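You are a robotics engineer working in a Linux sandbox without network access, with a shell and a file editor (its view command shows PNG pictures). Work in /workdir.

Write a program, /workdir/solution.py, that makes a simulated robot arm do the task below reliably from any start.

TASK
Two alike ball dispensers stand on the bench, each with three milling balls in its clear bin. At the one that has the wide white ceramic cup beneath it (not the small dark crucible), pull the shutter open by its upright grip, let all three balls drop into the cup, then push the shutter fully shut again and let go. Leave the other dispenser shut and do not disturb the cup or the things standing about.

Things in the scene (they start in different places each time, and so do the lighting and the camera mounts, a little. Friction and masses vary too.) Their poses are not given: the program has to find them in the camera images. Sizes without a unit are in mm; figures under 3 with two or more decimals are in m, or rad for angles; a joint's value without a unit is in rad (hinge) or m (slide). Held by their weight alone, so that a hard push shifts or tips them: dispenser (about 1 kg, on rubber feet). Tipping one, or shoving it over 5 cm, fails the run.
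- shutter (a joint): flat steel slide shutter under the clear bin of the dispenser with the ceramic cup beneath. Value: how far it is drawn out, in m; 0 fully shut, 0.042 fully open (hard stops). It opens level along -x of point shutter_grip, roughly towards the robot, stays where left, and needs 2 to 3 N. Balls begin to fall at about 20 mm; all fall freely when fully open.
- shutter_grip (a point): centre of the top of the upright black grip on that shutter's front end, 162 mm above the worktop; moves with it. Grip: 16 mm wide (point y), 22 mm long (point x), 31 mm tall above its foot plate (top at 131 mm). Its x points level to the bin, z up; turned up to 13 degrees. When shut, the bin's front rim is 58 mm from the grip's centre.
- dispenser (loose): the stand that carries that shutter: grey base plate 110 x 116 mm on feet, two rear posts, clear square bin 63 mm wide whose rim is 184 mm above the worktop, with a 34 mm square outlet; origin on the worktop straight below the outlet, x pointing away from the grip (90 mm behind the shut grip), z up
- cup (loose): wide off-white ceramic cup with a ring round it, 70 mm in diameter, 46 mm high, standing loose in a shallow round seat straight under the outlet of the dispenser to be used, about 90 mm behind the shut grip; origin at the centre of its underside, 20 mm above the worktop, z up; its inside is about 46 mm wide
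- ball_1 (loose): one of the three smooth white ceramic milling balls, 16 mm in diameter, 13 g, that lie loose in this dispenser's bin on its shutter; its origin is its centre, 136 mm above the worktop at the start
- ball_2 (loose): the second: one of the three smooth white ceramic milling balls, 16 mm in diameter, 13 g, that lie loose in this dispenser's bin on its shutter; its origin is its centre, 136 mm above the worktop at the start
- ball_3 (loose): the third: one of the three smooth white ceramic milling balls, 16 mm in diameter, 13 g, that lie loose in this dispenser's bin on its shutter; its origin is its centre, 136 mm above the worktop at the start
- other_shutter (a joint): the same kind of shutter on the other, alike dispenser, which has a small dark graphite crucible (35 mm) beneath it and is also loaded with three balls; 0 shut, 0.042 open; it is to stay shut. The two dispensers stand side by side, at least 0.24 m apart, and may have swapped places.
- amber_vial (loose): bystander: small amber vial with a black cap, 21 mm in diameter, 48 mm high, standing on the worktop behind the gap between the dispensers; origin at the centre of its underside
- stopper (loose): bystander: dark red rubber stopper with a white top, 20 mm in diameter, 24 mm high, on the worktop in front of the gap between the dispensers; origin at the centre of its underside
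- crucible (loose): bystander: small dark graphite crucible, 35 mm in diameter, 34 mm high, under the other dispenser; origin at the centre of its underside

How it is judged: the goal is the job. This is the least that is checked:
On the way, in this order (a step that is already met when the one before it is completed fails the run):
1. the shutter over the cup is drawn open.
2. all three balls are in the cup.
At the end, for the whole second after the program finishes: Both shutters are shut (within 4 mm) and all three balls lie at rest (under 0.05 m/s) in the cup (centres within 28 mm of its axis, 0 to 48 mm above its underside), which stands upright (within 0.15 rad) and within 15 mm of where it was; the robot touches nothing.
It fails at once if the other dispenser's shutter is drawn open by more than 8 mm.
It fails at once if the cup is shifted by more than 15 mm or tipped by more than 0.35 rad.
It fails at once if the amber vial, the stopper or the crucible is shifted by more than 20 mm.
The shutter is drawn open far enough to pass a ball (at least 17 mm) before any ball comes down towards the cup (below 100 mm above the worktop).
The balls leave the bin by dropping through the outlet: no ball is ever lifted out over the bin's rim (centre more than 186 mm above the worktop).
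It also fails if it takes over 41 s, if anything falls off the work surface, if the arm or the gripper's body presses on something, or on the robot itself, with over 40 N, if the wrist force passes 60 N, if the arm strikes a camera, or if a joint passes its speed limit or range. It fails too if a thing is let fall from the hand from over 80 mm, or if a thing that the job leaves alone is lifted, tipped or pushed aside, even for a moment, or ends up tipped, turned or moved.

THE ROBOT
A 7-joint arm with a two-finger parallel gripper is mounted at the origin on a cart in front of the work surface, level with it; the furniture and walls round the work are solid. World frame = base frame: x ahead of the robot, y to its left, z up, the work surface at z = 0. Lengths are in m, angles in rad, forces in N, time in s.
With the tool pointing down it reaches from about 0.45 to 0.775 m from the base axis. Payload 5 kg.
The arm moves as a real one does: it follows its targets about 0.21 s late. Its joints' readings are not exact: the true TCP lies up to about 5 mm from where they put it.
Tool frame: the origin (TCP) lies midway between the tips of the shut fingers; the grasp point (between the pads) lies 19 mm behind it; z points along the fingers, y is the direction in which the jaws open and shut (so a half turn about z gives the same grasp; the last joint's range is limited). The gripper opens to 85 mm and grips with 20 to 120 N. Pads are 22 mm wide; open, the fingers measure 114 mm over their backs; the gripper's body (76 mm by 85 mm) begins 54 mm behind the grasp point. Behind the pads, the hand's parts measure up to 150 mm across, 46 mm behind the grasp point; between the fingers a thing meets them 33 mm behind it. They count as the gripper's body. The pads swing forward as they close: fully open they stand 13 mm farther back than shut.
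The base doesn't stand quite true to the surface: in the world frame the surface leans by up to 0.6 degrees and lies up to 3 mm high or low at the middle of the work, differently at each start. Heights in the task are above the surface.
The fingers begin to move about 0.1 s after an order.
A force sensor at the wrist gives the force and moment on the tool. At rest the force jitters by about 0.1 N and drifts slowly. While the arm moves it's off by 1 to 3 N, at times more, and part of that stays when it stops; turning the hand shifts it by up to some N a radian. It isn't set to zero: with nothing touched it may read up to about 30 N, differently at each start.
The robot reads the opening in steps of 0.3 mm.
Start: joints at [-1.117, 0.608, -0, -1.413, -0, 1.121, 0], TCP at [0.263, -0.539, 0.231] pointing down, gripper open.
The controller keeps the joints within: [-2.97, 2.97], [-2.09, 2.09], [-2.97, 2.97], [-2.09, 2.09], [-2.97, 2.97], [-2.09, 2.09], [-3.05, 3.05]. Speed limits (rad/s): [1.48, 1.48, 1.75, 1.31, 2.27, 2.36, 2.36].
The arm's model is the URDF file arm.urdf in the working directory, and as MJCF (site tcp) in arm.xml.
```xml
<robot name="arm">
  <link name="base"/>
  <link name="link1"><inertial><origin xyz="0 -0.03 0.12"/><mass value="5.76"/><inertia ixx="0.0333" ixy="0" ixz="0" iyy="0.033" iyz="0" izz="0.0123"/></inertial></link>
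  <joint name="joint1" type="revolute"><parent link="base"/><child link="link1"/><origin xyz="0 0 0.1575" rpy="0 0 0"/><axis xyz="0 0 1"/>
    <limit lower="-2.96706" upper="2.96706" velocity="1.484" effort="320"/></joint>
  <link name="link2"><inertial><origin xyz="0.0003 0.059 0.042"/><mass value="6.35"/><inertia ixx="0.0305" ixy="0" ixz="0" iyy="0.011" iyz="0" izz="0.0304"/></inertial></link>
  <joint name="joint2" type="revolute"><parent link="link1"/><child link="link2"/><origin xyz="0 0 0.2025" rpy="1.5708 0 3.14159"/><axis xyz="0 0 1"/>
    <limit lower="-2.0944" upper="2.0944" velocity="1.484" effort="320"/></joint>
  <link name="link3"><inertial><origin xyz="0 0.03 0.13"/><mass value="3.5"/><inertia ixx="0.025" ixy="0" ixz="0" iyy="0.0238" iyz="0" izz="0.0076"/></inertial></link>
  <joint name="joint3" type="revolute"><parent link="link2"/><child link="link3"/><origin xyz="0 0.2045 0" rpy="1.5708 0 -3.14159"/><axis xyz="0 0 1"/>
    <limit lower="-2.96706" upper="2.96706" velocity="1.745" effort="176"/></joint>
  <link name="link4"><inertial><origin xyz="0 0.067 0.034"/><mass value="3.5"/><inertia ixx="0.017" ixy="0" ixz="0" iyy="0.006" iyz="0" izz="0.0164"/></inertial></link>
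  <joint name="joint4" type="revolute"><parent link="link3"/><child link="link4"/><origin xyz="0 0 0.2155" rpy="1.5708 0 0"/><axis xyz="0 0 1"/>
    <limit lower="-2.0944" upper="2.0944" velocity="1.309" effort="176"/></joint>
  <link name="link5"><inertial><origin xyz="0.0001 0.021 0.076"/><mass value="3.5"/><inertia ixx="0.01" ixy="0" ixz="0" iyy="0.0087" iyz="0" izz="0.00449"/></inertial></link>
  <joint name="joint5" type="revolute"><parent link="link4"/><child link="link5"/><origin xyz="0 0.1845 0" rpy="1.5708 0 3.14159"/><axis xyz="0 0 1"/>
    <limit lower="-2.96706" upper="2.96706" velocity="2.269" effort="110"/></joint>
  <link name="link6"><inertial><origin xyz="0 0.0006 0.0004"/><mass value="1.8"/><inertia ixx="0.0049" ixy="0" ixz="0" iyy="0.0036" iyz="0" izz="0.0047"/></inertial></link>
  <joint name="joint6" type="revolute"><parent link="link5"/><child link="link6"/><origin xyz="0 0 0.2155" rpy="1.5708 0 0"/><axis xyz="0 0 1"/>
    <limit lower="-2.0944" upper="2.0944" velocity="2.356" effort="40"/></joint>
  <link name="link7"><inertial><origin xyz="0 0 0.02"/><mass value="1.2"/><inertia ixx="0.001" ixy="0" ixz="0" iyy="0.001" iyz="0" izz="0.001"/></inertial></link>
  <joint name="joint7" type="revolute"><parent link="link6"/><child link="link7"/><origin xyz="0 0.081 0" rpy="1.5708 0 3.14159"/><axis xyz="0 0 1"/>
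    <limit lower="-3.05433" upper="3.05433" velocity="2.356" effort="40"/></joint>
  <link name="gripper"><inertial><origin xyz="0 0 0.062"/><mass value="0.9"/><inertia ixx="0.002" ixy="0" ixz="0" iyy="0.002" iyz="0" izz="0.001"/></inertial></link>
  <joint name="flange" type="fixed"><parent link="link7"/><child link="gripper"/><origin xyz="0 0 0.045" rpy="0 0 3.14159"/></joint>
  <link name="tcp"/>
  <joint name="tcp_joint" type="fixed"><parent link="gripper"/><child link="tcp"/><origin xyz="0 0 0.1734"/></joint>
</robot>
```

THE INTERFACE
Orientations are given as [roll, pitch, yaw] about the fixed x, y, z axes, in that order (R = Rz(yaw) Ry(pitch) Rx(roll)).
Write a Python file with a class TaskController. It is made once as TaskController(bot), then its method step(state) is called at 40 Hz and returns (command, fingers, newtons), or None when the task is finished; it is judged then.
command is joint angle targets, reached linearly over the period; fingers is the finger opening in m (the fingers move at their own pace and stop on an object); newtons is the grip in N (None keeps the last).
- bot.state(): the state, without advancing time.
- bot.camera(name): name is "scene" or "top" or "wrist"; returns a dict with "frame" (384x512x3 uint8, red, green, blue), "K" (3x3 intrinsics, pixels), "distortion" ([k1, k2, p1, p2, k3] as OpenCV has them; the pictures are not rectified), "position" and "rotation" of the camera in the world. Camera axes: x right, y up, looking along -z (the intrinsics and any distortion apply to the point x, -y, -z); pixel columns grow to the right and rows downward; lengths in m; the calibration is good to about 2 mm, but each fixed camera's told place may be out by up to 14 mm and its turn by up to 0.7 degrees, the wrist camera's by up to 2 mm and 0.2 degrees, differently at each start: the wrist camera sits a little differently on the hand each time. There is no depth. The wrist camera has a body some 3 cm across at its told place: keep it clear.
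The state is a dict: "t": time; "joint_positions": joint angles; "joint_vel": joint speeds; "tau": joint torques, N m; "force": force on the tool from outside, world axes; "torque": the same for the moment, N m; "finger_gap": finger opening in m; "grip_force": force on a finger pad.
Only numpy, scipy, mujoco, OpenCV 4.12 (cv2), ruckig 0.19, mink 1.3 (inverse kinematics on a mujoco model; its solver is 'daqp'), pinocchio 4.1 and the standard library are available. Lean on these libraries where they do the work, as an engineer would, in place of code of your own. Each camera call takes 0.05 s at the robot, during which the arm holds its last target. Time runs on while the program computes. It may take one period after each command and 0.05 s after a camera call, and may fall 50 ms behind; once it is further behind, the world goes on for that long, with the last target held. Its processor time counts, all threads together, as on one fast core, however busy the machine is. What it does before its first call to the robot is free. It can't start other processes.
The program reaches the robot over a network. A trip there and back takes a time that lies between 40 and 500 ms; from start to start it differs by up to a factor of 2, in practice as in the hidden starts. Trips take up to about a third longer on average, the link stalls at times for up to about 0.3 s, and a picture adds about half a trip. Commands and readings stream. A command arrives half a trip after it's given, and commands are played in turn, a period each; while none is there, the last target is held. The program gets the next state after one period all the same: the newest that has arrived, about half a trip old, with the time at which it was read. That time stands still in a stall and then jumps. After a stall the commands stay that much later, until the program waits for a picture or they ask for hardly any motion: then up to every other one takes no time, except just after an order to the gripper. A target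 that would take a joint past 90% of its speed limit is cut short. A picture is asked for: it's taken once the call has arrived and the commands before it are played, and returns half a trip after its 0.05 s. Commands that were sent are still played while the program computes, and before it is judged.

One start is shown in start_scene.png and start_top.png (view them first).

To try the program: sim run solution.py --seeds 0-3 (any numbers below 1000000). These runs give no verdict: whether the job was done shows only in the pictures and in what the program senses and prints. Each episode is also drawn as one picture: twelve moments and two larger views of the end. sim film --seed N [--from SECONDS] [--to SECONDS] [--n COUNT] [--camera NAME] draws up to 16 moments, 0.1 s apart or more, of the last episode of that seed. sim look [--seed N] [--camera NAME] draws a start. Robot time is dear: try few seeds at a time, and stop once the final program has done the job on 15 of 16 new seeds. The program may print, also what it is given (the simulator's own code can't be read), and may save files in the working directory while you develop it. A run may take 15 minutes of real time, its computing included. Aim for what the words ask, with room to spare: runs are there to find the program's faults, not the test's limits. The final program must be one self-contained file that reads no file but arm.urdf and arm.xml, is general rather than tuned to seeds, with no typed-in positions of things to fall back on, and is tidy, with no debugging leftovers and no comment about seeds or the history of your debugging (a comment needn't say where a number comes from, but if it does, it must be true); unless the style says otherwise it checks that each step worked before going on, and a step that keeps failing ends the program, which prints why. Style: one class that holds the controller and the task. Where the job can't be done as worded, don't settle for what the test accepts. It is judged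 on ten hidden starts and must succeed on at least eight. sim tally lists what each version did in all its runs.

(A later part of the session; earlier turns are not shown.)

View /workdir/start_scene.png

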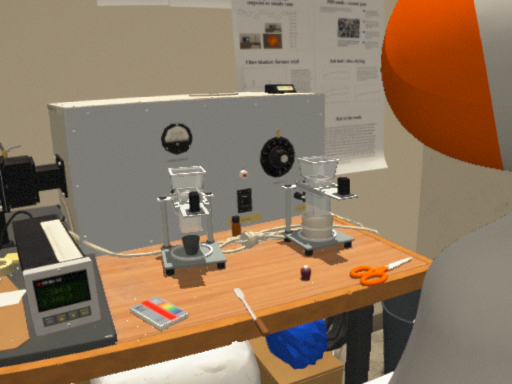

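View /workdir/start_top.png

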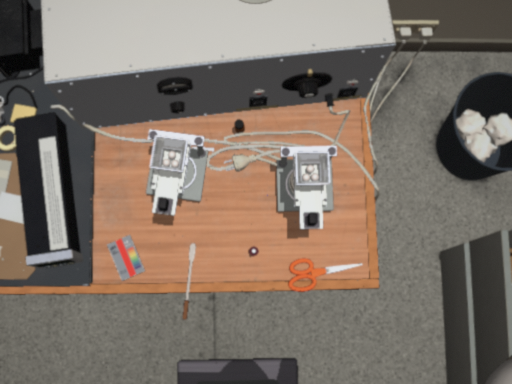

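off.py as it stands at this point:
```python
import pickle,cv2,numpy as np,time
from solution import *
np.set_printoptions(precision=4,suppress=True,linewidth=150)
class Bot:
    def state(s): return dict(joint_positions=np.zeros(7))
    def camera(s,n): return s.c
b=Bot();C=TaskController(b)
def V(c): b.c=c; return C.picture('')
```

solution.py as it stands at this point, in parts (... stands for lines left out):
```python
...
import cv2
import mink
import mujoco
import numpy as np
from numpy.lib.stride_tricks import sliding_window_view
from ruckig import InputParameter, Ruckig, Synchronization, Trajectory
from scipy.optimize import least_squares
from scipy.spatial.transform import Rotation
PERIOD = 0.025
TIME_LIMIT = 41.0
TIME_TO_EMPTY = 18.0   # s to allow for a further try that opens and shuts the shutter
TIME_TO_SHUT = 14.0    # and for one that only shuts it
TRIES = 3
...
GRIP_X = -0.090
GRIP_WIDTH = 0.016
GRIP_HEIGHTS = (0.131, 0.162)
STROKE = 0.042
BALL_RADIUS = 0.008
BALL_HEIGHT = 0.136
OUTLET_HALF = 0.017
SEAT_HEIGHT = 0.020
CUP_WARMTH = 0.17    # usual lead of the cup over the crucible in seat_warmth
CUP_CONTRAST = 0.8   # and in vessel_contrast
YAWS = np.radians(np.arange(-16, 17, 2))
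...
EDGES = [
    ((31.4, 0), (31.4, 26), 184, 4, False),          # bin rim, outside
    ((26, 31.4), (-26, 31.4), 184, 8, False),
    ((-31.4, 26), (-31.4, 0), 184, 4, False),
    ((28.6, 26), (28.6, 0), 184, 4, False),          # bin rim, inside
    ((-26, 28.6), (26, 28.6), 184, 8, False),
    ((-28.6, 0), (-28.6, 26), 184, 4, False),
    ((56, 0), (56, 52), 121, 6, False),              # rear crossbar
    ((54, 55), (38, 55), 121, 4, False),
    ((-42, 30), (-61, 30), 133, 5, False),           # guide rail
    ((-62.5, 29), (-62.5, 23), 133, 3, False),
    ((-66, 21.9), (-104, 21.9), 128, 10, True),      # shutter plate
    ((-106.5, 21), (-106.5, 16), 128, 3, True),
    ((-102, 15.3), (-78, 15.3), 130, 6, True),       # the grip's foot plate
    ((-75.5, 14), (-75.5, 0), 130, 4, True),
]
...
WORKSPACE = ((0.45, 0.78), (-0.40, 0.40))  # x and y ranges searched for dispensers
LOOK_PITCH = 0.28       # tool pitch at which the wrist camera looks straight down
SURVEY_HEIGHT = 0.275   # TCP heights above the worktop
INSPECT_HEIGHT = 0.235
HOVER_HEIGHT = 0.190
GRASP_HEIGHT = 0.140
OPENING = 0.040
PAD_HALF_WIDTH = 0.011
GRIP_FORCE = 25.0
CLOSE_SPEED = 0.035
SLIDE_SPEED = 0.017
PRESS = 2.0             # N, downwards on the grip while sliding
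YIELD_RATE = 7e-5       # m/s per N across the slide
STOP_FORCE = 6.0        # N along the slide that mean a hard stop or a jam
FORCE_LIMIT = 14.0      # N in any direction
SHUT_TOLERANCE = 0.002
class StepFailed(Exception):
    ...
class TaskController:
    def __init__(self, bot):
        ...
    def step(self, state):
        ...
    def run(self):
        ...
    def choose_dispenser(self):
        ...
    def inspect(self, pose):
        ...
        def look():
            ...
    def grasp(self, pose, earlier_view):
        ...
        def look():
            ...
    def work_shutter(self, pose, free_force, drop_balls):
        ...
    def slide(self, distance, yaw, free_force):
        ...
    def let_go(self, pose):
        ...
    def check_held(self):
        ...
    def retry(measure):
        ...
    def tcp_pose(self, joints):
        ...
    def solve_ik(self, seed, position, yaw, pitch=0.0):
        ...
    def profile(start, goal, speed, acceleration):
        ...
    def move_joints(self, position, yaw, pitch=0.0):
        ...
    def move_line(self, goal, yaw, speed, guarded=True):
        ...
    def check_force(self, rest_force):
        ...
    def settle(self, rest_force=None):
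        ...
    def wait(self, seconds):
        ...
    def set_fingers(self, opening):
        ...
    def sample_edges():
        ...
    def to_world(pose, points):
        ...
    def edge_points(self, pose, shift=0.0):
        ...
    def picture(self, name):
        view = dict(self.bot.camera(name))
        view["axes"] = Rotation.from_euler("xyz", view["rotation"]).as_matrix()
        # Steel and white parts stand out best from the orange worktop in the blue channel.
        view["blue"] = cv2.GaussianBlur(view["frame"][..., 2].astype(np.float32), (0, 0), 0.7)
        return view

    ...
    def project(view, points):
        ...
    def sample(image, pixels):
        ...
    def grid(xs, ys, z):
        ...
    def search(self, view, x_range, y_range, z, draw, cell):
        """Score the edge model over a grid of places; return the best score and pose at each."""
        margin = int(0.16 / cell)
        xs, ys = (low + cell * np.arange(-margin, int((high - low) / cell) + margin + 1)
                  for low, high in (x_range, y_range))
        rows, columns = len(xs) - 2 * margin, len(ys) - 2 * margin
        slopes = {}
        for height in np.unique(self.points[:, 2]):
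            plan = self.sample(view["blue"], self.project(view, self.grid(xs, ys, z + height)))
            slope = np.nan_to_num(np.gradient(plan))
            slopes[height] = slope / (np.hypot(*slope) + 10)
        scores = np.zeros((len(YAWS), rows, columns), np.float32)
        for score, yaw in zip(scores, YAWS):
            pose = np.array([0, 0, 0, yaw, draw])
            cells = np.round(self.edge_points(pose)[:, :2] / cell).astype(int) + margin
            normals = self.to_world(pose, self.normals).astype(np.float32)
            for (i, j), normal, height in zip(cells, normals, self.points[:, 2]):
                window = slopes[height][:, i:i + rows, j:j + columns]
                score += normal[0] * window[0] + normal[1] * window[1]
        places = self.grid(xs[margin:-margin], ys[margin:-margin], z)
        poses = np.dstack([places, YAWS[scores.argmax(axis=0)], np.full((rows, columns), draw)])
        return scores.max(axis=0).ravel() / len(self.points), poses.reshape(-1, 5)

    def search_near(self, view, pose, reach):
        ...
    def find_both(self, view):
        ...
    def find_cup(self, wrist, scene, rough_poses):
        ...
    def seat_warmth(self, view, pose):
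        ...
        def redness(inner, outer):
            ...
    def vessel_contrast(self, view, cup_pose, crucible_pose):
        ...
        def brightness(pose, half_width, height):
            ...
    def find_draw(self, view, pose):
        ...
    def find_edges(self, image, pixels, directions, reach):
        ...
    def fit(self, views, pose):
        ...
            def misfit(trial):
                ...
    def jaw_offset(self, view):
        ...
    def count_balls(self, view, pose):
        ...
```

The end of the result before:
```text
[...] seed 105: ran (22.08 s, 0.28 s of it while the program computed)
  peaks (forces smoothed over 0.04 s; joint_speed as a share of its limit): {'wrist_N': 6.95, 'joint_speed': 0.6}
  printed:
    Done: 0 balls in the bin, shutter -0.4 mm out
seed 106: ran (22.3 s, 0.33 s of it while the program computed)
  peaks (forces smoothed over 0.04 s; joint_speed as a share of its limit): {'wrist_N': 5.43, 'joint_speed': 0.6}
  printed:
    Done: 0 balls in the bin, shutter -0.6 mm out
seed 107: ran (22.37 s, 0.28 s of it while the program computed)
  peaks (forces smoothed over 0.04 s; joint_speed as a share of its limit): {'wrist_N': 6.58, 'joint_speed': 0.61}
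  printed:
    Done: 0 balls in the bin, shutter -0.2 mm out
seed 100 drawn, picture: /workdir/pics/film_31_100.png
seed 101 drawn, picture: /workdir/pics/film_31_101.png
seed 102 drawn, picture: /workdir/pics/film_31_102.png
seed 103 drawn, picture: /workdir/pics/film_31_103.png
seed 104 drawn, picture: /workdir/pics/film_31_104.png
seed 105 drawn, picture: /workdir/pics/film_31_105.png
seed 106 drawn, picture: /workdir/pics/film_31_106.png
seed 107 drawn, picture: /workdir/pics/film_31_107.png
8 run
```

```bash
cd /workdir; sim run solution.py --seeds 108-115 | grep -v 'printed:'; sim tally | tail -2; python3 - <<'E'
import cv2,glob,numpy as np
for k,r in enumerate((range(100,108),range(108,116))):
    T=[]
    for s in r:
        im=cv2.imread(sorted(glob.glob(f'/workdir/pics/film_*_{s}.png'))[-1])
        a=cv2.resize(im[450:675,900:1200][60:200,60:240],(385,300),interpolation=cv2.INTER_CUBIC)
        b=cv2.resize(im[675:,:600],(400,300),interpolation=cv2.INTER_AREA);c=im[750:1050,700:1080]
        t=np.hstack([a,b[:,80:320],c[:,:340]]);cv2.putText(t,str(s),(5,25),0,.8,(0,255,255),2);T.append(t)
    cv2.imwrite(f'/workdir/m{k+1}.png',np.vstack([np.hstack(T[i:i+2]) for i in range(0,8,2)]))
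E
```

View /workdir/m1.png

View /workdir/m2.png

```text
seed 108: ran (22.4 s, 0.42 s of it while the program computed)
  peaks (forces smoothed over 0.04 s; joint_speed as a share of its limit): {'wrist_N': 6.08, 'joint_speed': 0.6}
    Done: 0 balls in the bin, shutter -0.9 mm out
seed 109: ran (22.27 s, 0.39 s of it while the program computed)
  peaks (forces smoothed over 0.04 s; joint_speed as a share of its limit): {'wrist_N': 5.6, 'joint_speed': 0.6}
    Done: 0 balls in the bin, shutter -1.0 mm out
seed 110: ran (21.96 s, 0.26 s of it while the program computed)
  peaks (forces smoothed over 0.04 s; joint_speed as a share of its limit): {'wrist_N': 6.45, 'joint_speed': 0.61}
    Done: 0 balls in the bin, shutter -0.9 mm out
seed 111: ran (2.44 s, 0.57 s of it while the program computed)
  peaks (forces smoothed over 0.04 s; joint_speed as a share of its limit): {'wrist_N': 0.02, 'joint_speed': 0.0}
    Looking again: the top camera does not show two dispensers
    Looking again: the top camera does not show two dispensers
    Stopped: the top camera does not show two dispensers
seed 112: ran (22.24 s, 0.27 s of it while the program computed)
  peaks (forces smoothed over 0.04 s; joint_speed as a share of its limit): {'wrist_N': 6.1, 'joint_speed': 0.61}
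    Done: 0 balls in the bin, shutter -0.8 mm out
seed 113: ran (22.22 s, 0.28 s of it while the program computed)
  peaks (forces smoothed over 0.04 s; joint_speed as a share of its limit): {'wrist_N': 6.78, 'joint_speed': 0.61}
    Done: 0 balls in the bin, shutter -1.1 mm out
seed 114: ran (21.97 s, 0.28 s of it while the program computed)
  peaks (forces smoothed over 0.04 s; joint_speed as a share of its limit): {'wrist_N': 5.62, 'joint_speed': 0.6}
    Done: 0 balls in the bin, shutter -0.5 mm out
seed 115: ran (22.61 s, 0.28 s of it while the program computed)
  peaks (forces smoothed over 0.04 s; joint_speed as a share of its limit): {'wrist_N': 6.32, 'joint_speed': 0.6}
    Done: 0 balls in the bin, shutter -0.2 mm out
seed 108 drawn, picture: /workdir/pics/film_39_108.png
seed 109 drawn, picture: /workdir/pics/film_39_109.png
seed 110 drawn, picture: /workdir/pics/film_39_110.png
seed 112 drawn, picture: /workdir/pics/film_39_112.png
seed 113 drawn, picture: /workdir/pics/film_39_113.png
seed 114 drawn, picture: /workdir/pics/film_39_114.png
seed 115 drawn, picture: /workdir/pics/film_39_115.png
8 run
version 7, dbg.py: 4 runs, on seeds 3,7,10-11; peak wrist force 8 N, highest fall 82 mm, largest shift of a thing to be left alone 0 mm
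version 8, solution.py as it stands: 16 runs, on seeds 100-115; peak wrist force 7 N, highest fall 83 mm, largest shift of a thing to be left alone 1 mm
Traceback (most recent call last):
  File "<stdin>", line 5, in <module>
IndexError: list index out of range
```

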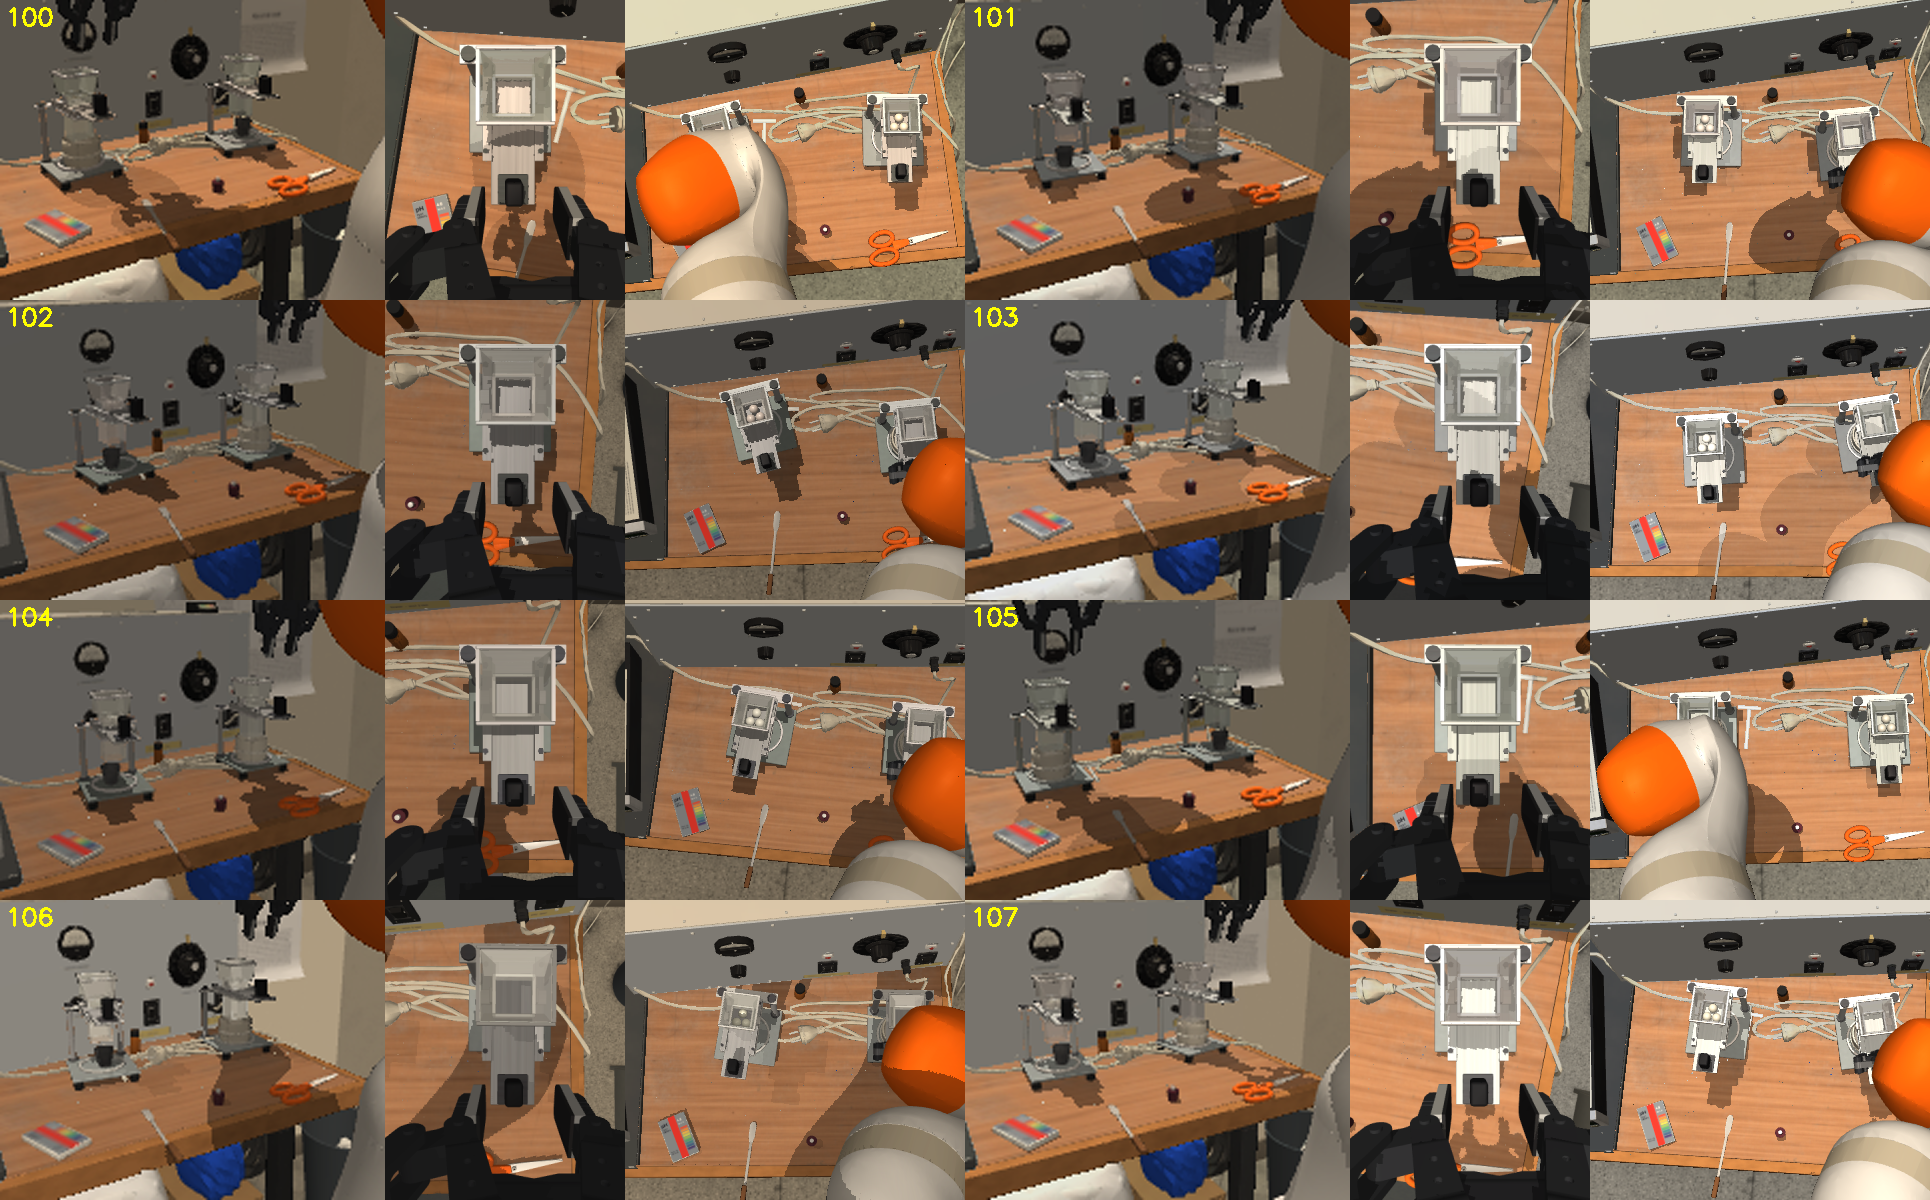

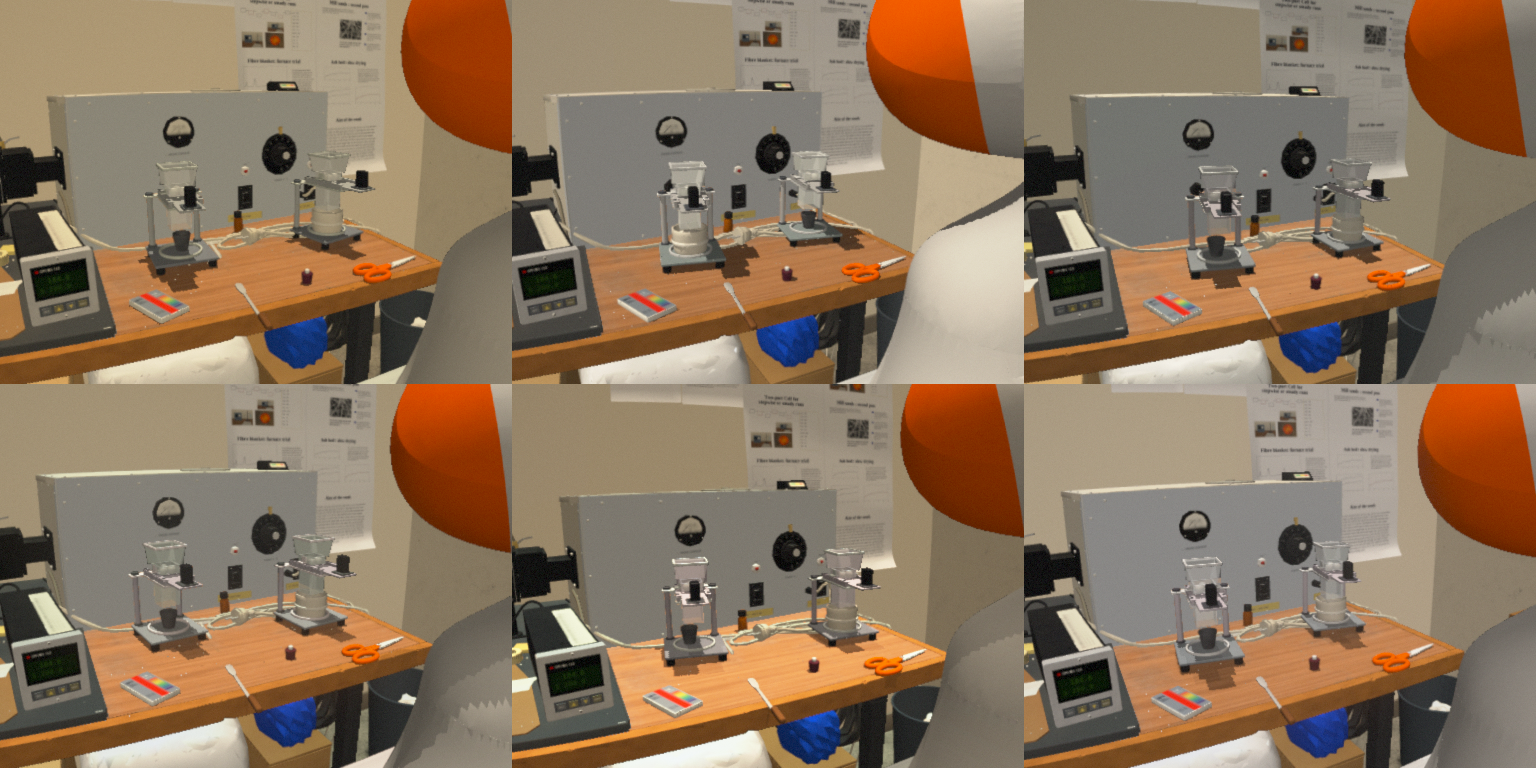

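```bash
cd /workdir; sim run survey.py --seeds 111 | tail -4; cat > t5.py <<'E'
from off import *
import glob
for f in sorted(glob.glob('data/s*'))+sorted(glob.glob('data/r*')):
    d=pickle.load(open(f,'rb'));v=d[0] if isinstance(d[0],dict) else d[0][0]
    s,p=C.search(v,*WORKSPACE,z=0,draw=0,cell=.002);o=[]
    for k in range(3):
        j=s.argmax();o.append((round(float(s[j]),2),p[j,[0,1,3]].round(3).tolist()));s[np.linalg.norm(p[:,:2]-p[j,:2],axis=1)<.05]=-1
    print(f,o)
E
python3 t5.py; python3 - <<'E'
import cv2,glob,numpy as np,pickle
d=pickle.load(open(sorted(glob.glob('/workdir/data/s*'))[-1],'rb'))
cv2.imwrite('/workdir/m1.png',cv2.resize(np.hstack([d[0]['frame'],d[1]['frame']])[...,::-1],None,fx=1.8,fy=1.8,interpolation=cv2.INTER_CUBIC))
T=[]
for s in (108,109,110,112,113,114,115):
    im=cv2.imread(sorted(glob.glob(f'/workdir/pics/film_*_{s}.png'))[-1])
    a=cv2.resize(im[450:675,900:1200][60:200,60:240],(385,300),interpolation=cv2.INTER_CUBIC)
    b=cv2.resize(im[675:,:600],(400,300),interpolation=cv2.INTER_AREA);c=im[750:1050,700:1080]
    t=np.hstack([a,b[:,80:320],c[:,:340]]);cv2.putText(t,str(s),(5,25),0,.8,(0,255,255),2);T.append(t)
T.append(T[0]*0)
cv2.imwrite(f'/workdir/m2.png',np.vstack([np.hstack(T[i:i+2]) for i in range(0,8,2)]))
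E
```

View /workdir/m1.png

View /workdir/m2.png

```text
    [[ 0.57   0.086  0.    -0.209  0.   ]
     [ 0.58  -0.182  0.     0.035  0.   ]] 0.0
seed 111 drawn, picture: /workdir/pics/film_40_111.png
1 run
data/s001.pkl [(0.44, [0.584, 0.108, -0.175]), (0.43, [0.604, -0.162, -0.175]), (0.18, [0.668, 0.1, 0.14])]
data/s002.pkl [(0.53, [0.56, 0.092, -0.14]), (0.53, [0.562, -0.19, 0.035]), (0.21, [0.654, 0.084, 0.0])]
data/s003.pkl [(0.58, [0.604, 0.136, 0.14]), (0.57, [0.546, -0.15, 0.105]), (0.23, [0.65, -0.102, 0.035])]
data/s004.pkl [(0.56, [0.554, -0.182, -0.105]), (0.53, [0.602, 0.126, -0.209]), (0.23, [0.652, -0.182, -0.07])]
data/s005.pkl [(0.54, [0.57, 0.126, -0.14]), (0.53, [0.6, -0.164, -0.209]), (0.18, [0.468, 0.084, -0.07])]
data/s006.pkl [(0.58, [0.624, 0.11, 0.175]), (0.54, [0.614, -0.148, 0.14]), (0.18, [0.714, 0.116, 0.175])]
data/s007.pkl [(0.51, [0.576, -0.158, -0.14]), (0.5, [0.594, 0.134, 0.14]), (0.23, [0.662, -0.164, -0.175])]
data/s008.pkl [(0.56, [0.578, 0.132, 0.105]), (0.55, [0.608, -0.188, -0.07]), (0.22, [0.674, 0.136, 0.105])]
data/s021.pkl [(0.42, [0.57, 0.086, -0.209]), (0.21, [0.58, -0.182, 0.035]), (0.19, [0.662, -0.176, 0.0])]
data/r009.pkl [(0.44, [0.584, 0.108, -0.175]), (0.43, [0.604, -0.162, -0.175]), (0.18, [0.668, 0.1, 0.14])]
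data/r010.pkl [(0.47, [0.564, -0.162, 0.175]), (0.47, [0.578, 0.154, -0.035]), (0.18, [0.642, 0.066, -0.279])]
data/r011.pkl [(0.53, [0.56, 0.092, -0.14]), (0.53, [0.562, -0.19, 0.035]), (0.21, [0.654, 0.084, 0.0])]
data/r012.pkl [(0.58, [0.604, 0.136, 0.14]), (0.57, [0.546, -0.15, 0.105]), (0.23, [0.65, -0.102, 0.035])]
data/r013.pkl [(0.54, [0.57, 0.126, -0.14]), (0.53, [0.6, -0.164, -0.209]), (0.18, [0.468, 0.084, -0.07])]
data/r014.pkl [(0.56, [0.554, -0.182, -0.105]), (0.53, [0.602, 0.126, -0.209]), (0.23, [0.652, -0.182, -0.07])]
data/r015.pkl [(0.51, [0.576, -0.158, -0.14]), (0.5, [0.594, 0.134, 0.14]), (0.23, [0.662, -0.164, -0.175])]
data/r016.pkl [(0.56, [0.578, 0.132, 0.105]), (0.55, [0.608, -0.188, -0.07]), (0.22, [0.674, 0.136, 0.105])]
data/r017.pkl [(0.53, [0.56, 0.092, -0.14]), (0.53, [0.562, -0.19, 0.035]), (0.21, [0.654, 0.084, 0.0])]
data/r018.pkl [(0.51, [0.576, -0.158, -0.14]), (0.5, [0.594, 0.134, 0.14]), (0.23, [0.662, -0.164, -0.175])]
data/r019.pkl [(0.53, [0.582, -0.196, 0.0]), (0.49, [0.54, 0.098, 0.175]), (0.16, [0.456, 0.094, 0.0])]
data/r020.pkl [(0.53, [0.6, -0.148, -0.14]), (0.47, [0.578, 0.124, 0.14]), (0.19, [0.686, -0.15, -0.14])]
```

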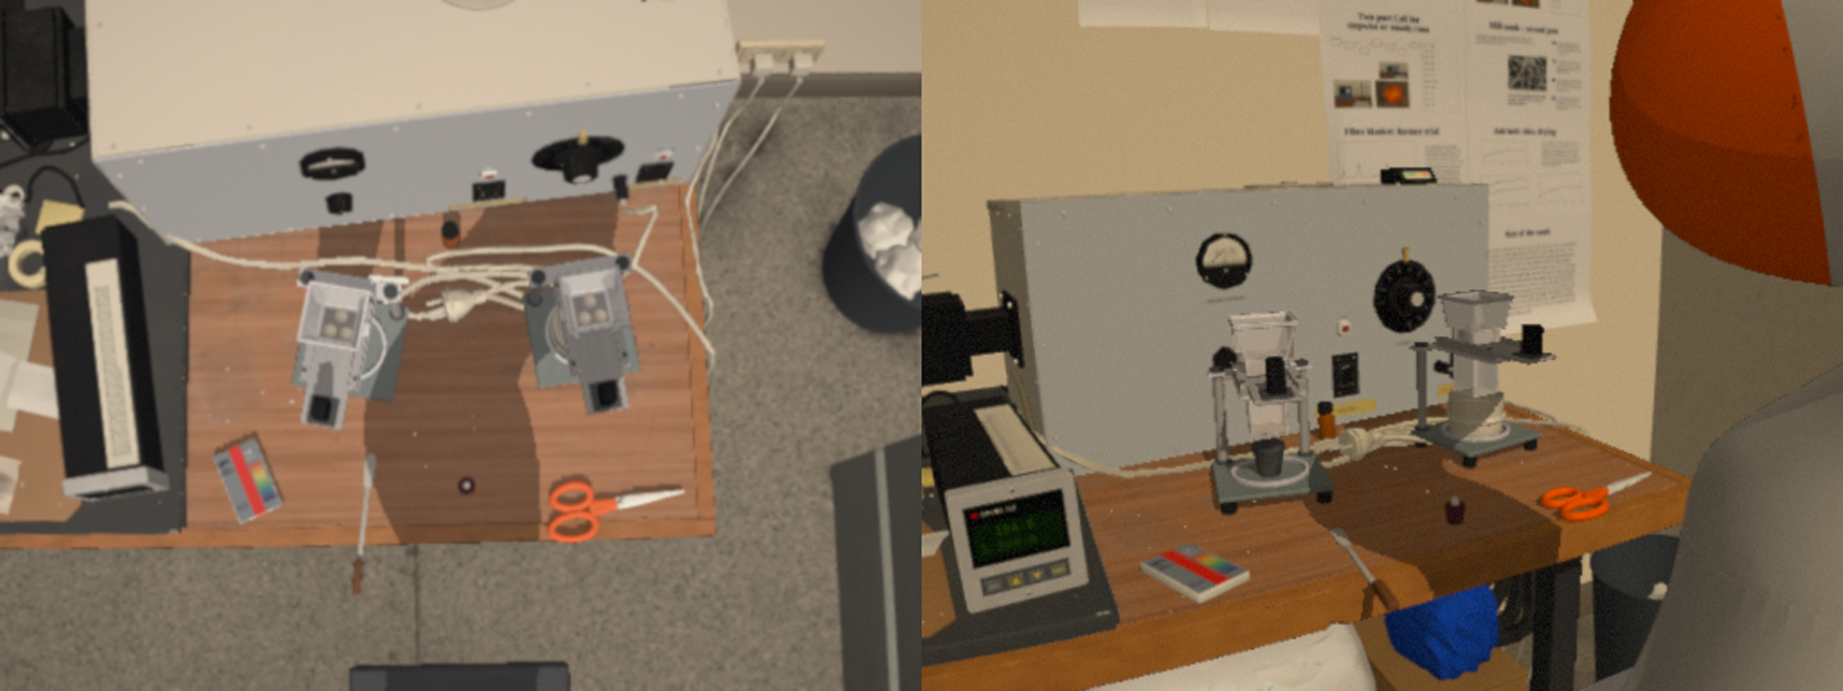

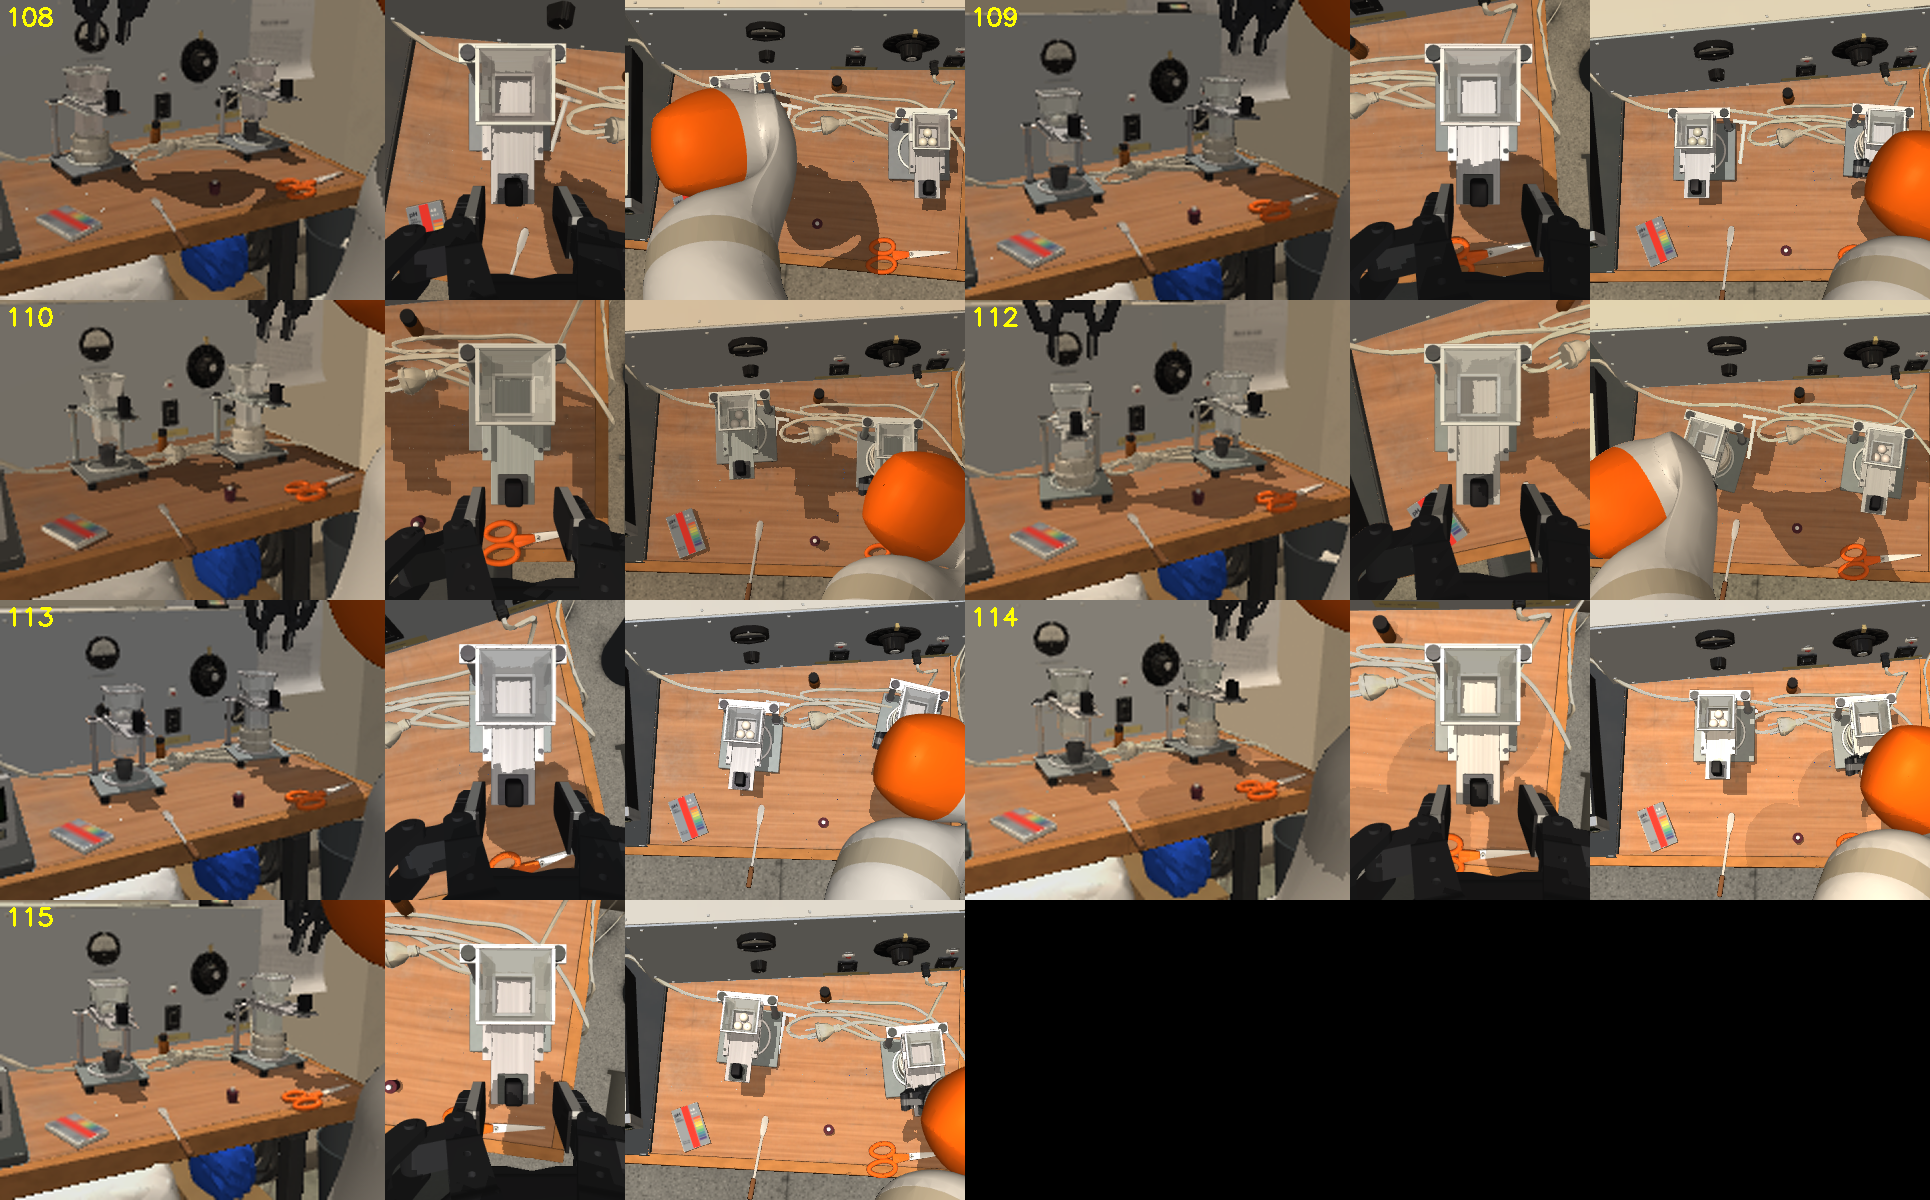

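```bash
cd /workdir; mkdir -p tops; for s in $(seq 200 259) 106 110; do f=$(sim look --seed $s --camera top | cut -d' ' -f2); mv $f tops/$s.png; done
cat > t6.py <<'E'
from off import *
import glob,inspect,textwrap,solution
ref=pickle.load(open('data/s021.pkl','rb'))[0]
vs={'111':ref}
for f in sorted(glob.glob('tops/*')):
    c=dict(ref);c['frame']=cv2.imread(f)[...,::-1].copy();vs[f[5:8]]=V(c)
src=textwrap.dedent(inspect.getsource(TaskController.search))
def variant(img,c):
    ns=dict(vars(solution));exec(src.replace('view["blue"]','IMG(view)').replace('+ 10)',f'+ {c})'),ns);ns['IMG']=img;return ns['search']
bl=lambda v,k,s=.7:cv2.GaussianBlur(v['frame'][...,k].astype(np.float32),(0,0),s)+5
for name,img,c in (('orig',lambda v:v['blue'],10),('log.03',lambda v:np.log(bl(v,2)),.03),('log.06',lambda v:np.log(bl(v,2)),.06),('mix',lambda v:np.log(bl(v,2))-.5*np.log(bl(v,0)),.03),('mix.7',lambda v:np.log(bl(v,2))-.7*np.log(bl(v,0)),.03)):
    S=variant(img,c);R=[]
    for k,v in vs.items():
        s,p=S(C,v,*WORKSPACE,z=0,draw=0,cell=.002);o=[];P=[]
        for _ in range(3):
            j=s.argmax();o.append(float(s[j]));P.append(p[j]);s[np.linalg.norm(p[:,:2]-p[j,:2],axis=1)<.012]=-1
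        R.append((round(o[1]/o[2],2),round(o[1],2),round(o[2],2),k))
        if k=='111': print(np.array(P)[:,[0,1,3]].round(3).tolist())
    print(name,sorted(R)[:6],np.median([r[0] for r in R]))
E
python3 t6.py
```

```text
[[0.57, 0.086, -0.209], [0.572, 0.098, -0.07], [0.558, 0.088, -0.209]]
orig [(1.03, 0.29, 0.28, '234'), (1.13, 0.29, 0.25, '111'), (1.23, 0.35, 0.28, '233'), (1.27, 0.34, 0.27, '205'), (1.27, 0.48, 0.38, '245'), (1.32, 0.36, 0.27, '258')] 1.55
[[0.57, 0.086, -0.209], [0.572, 0.098, -0.07], [0.558, 0.088, -0.209]]
log.03 [(1.02, 0.35, 0.35, '234'), (1.16, 0.37, 0.32, '111'), (1.24, 0.45, 0.37, '258'), (1.26, 0.47, 0.37, '233'), (1.26, 0.58, 0.46, '245'), (1.35, 0.52, 0.39, '201')] 1.53
[[0.57, 0.086, -0.209], [0.572, 0.098, -0.07], [0.558, 0.088, -0.209]]
log.06 [(1.04, 0.3, 0.29, '234'), (1.19, 0.32, 0.27, '111'), (1.25, 0.4, 0.32, '233'), (1.28, 0.5, 0.39, '245'), (1.29, 0.39, 0.3, '258'), (1.37, 0.45, 0.33, '201')] 1.53
[[0.57, 0.086, -0.209], [0.572, 0.098, -0.07], [0.578, -0.184, 0.035]]
mix [(1.04, 0.33, 0.31, '234'), (1.14, 0.35, 0.3, '111'), (1.21, 0.48, 0.4, '212'), (1.23, 0.53, 0.43, '245'), (1.29, 0.44, 0.34, '233'), (1.29, 0.48, 0.37, '201')] 1.5
[[0.57, 0.086, -0.209], [0.572, 0.098, -0.07], [0.578, -0.184, 0.035]]
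mix.7 [(1.01, 0.3, 0.3, '234'), (1.12, 0.32, 0.29, '111'), (1.19, 0.44, 0.37, '212'), (1.22, 0.48, 0.4, '245'), (1.25, 0.44, 0.35, '201'), (1.27, 0.47, 0.37, '222')] 1.47
```

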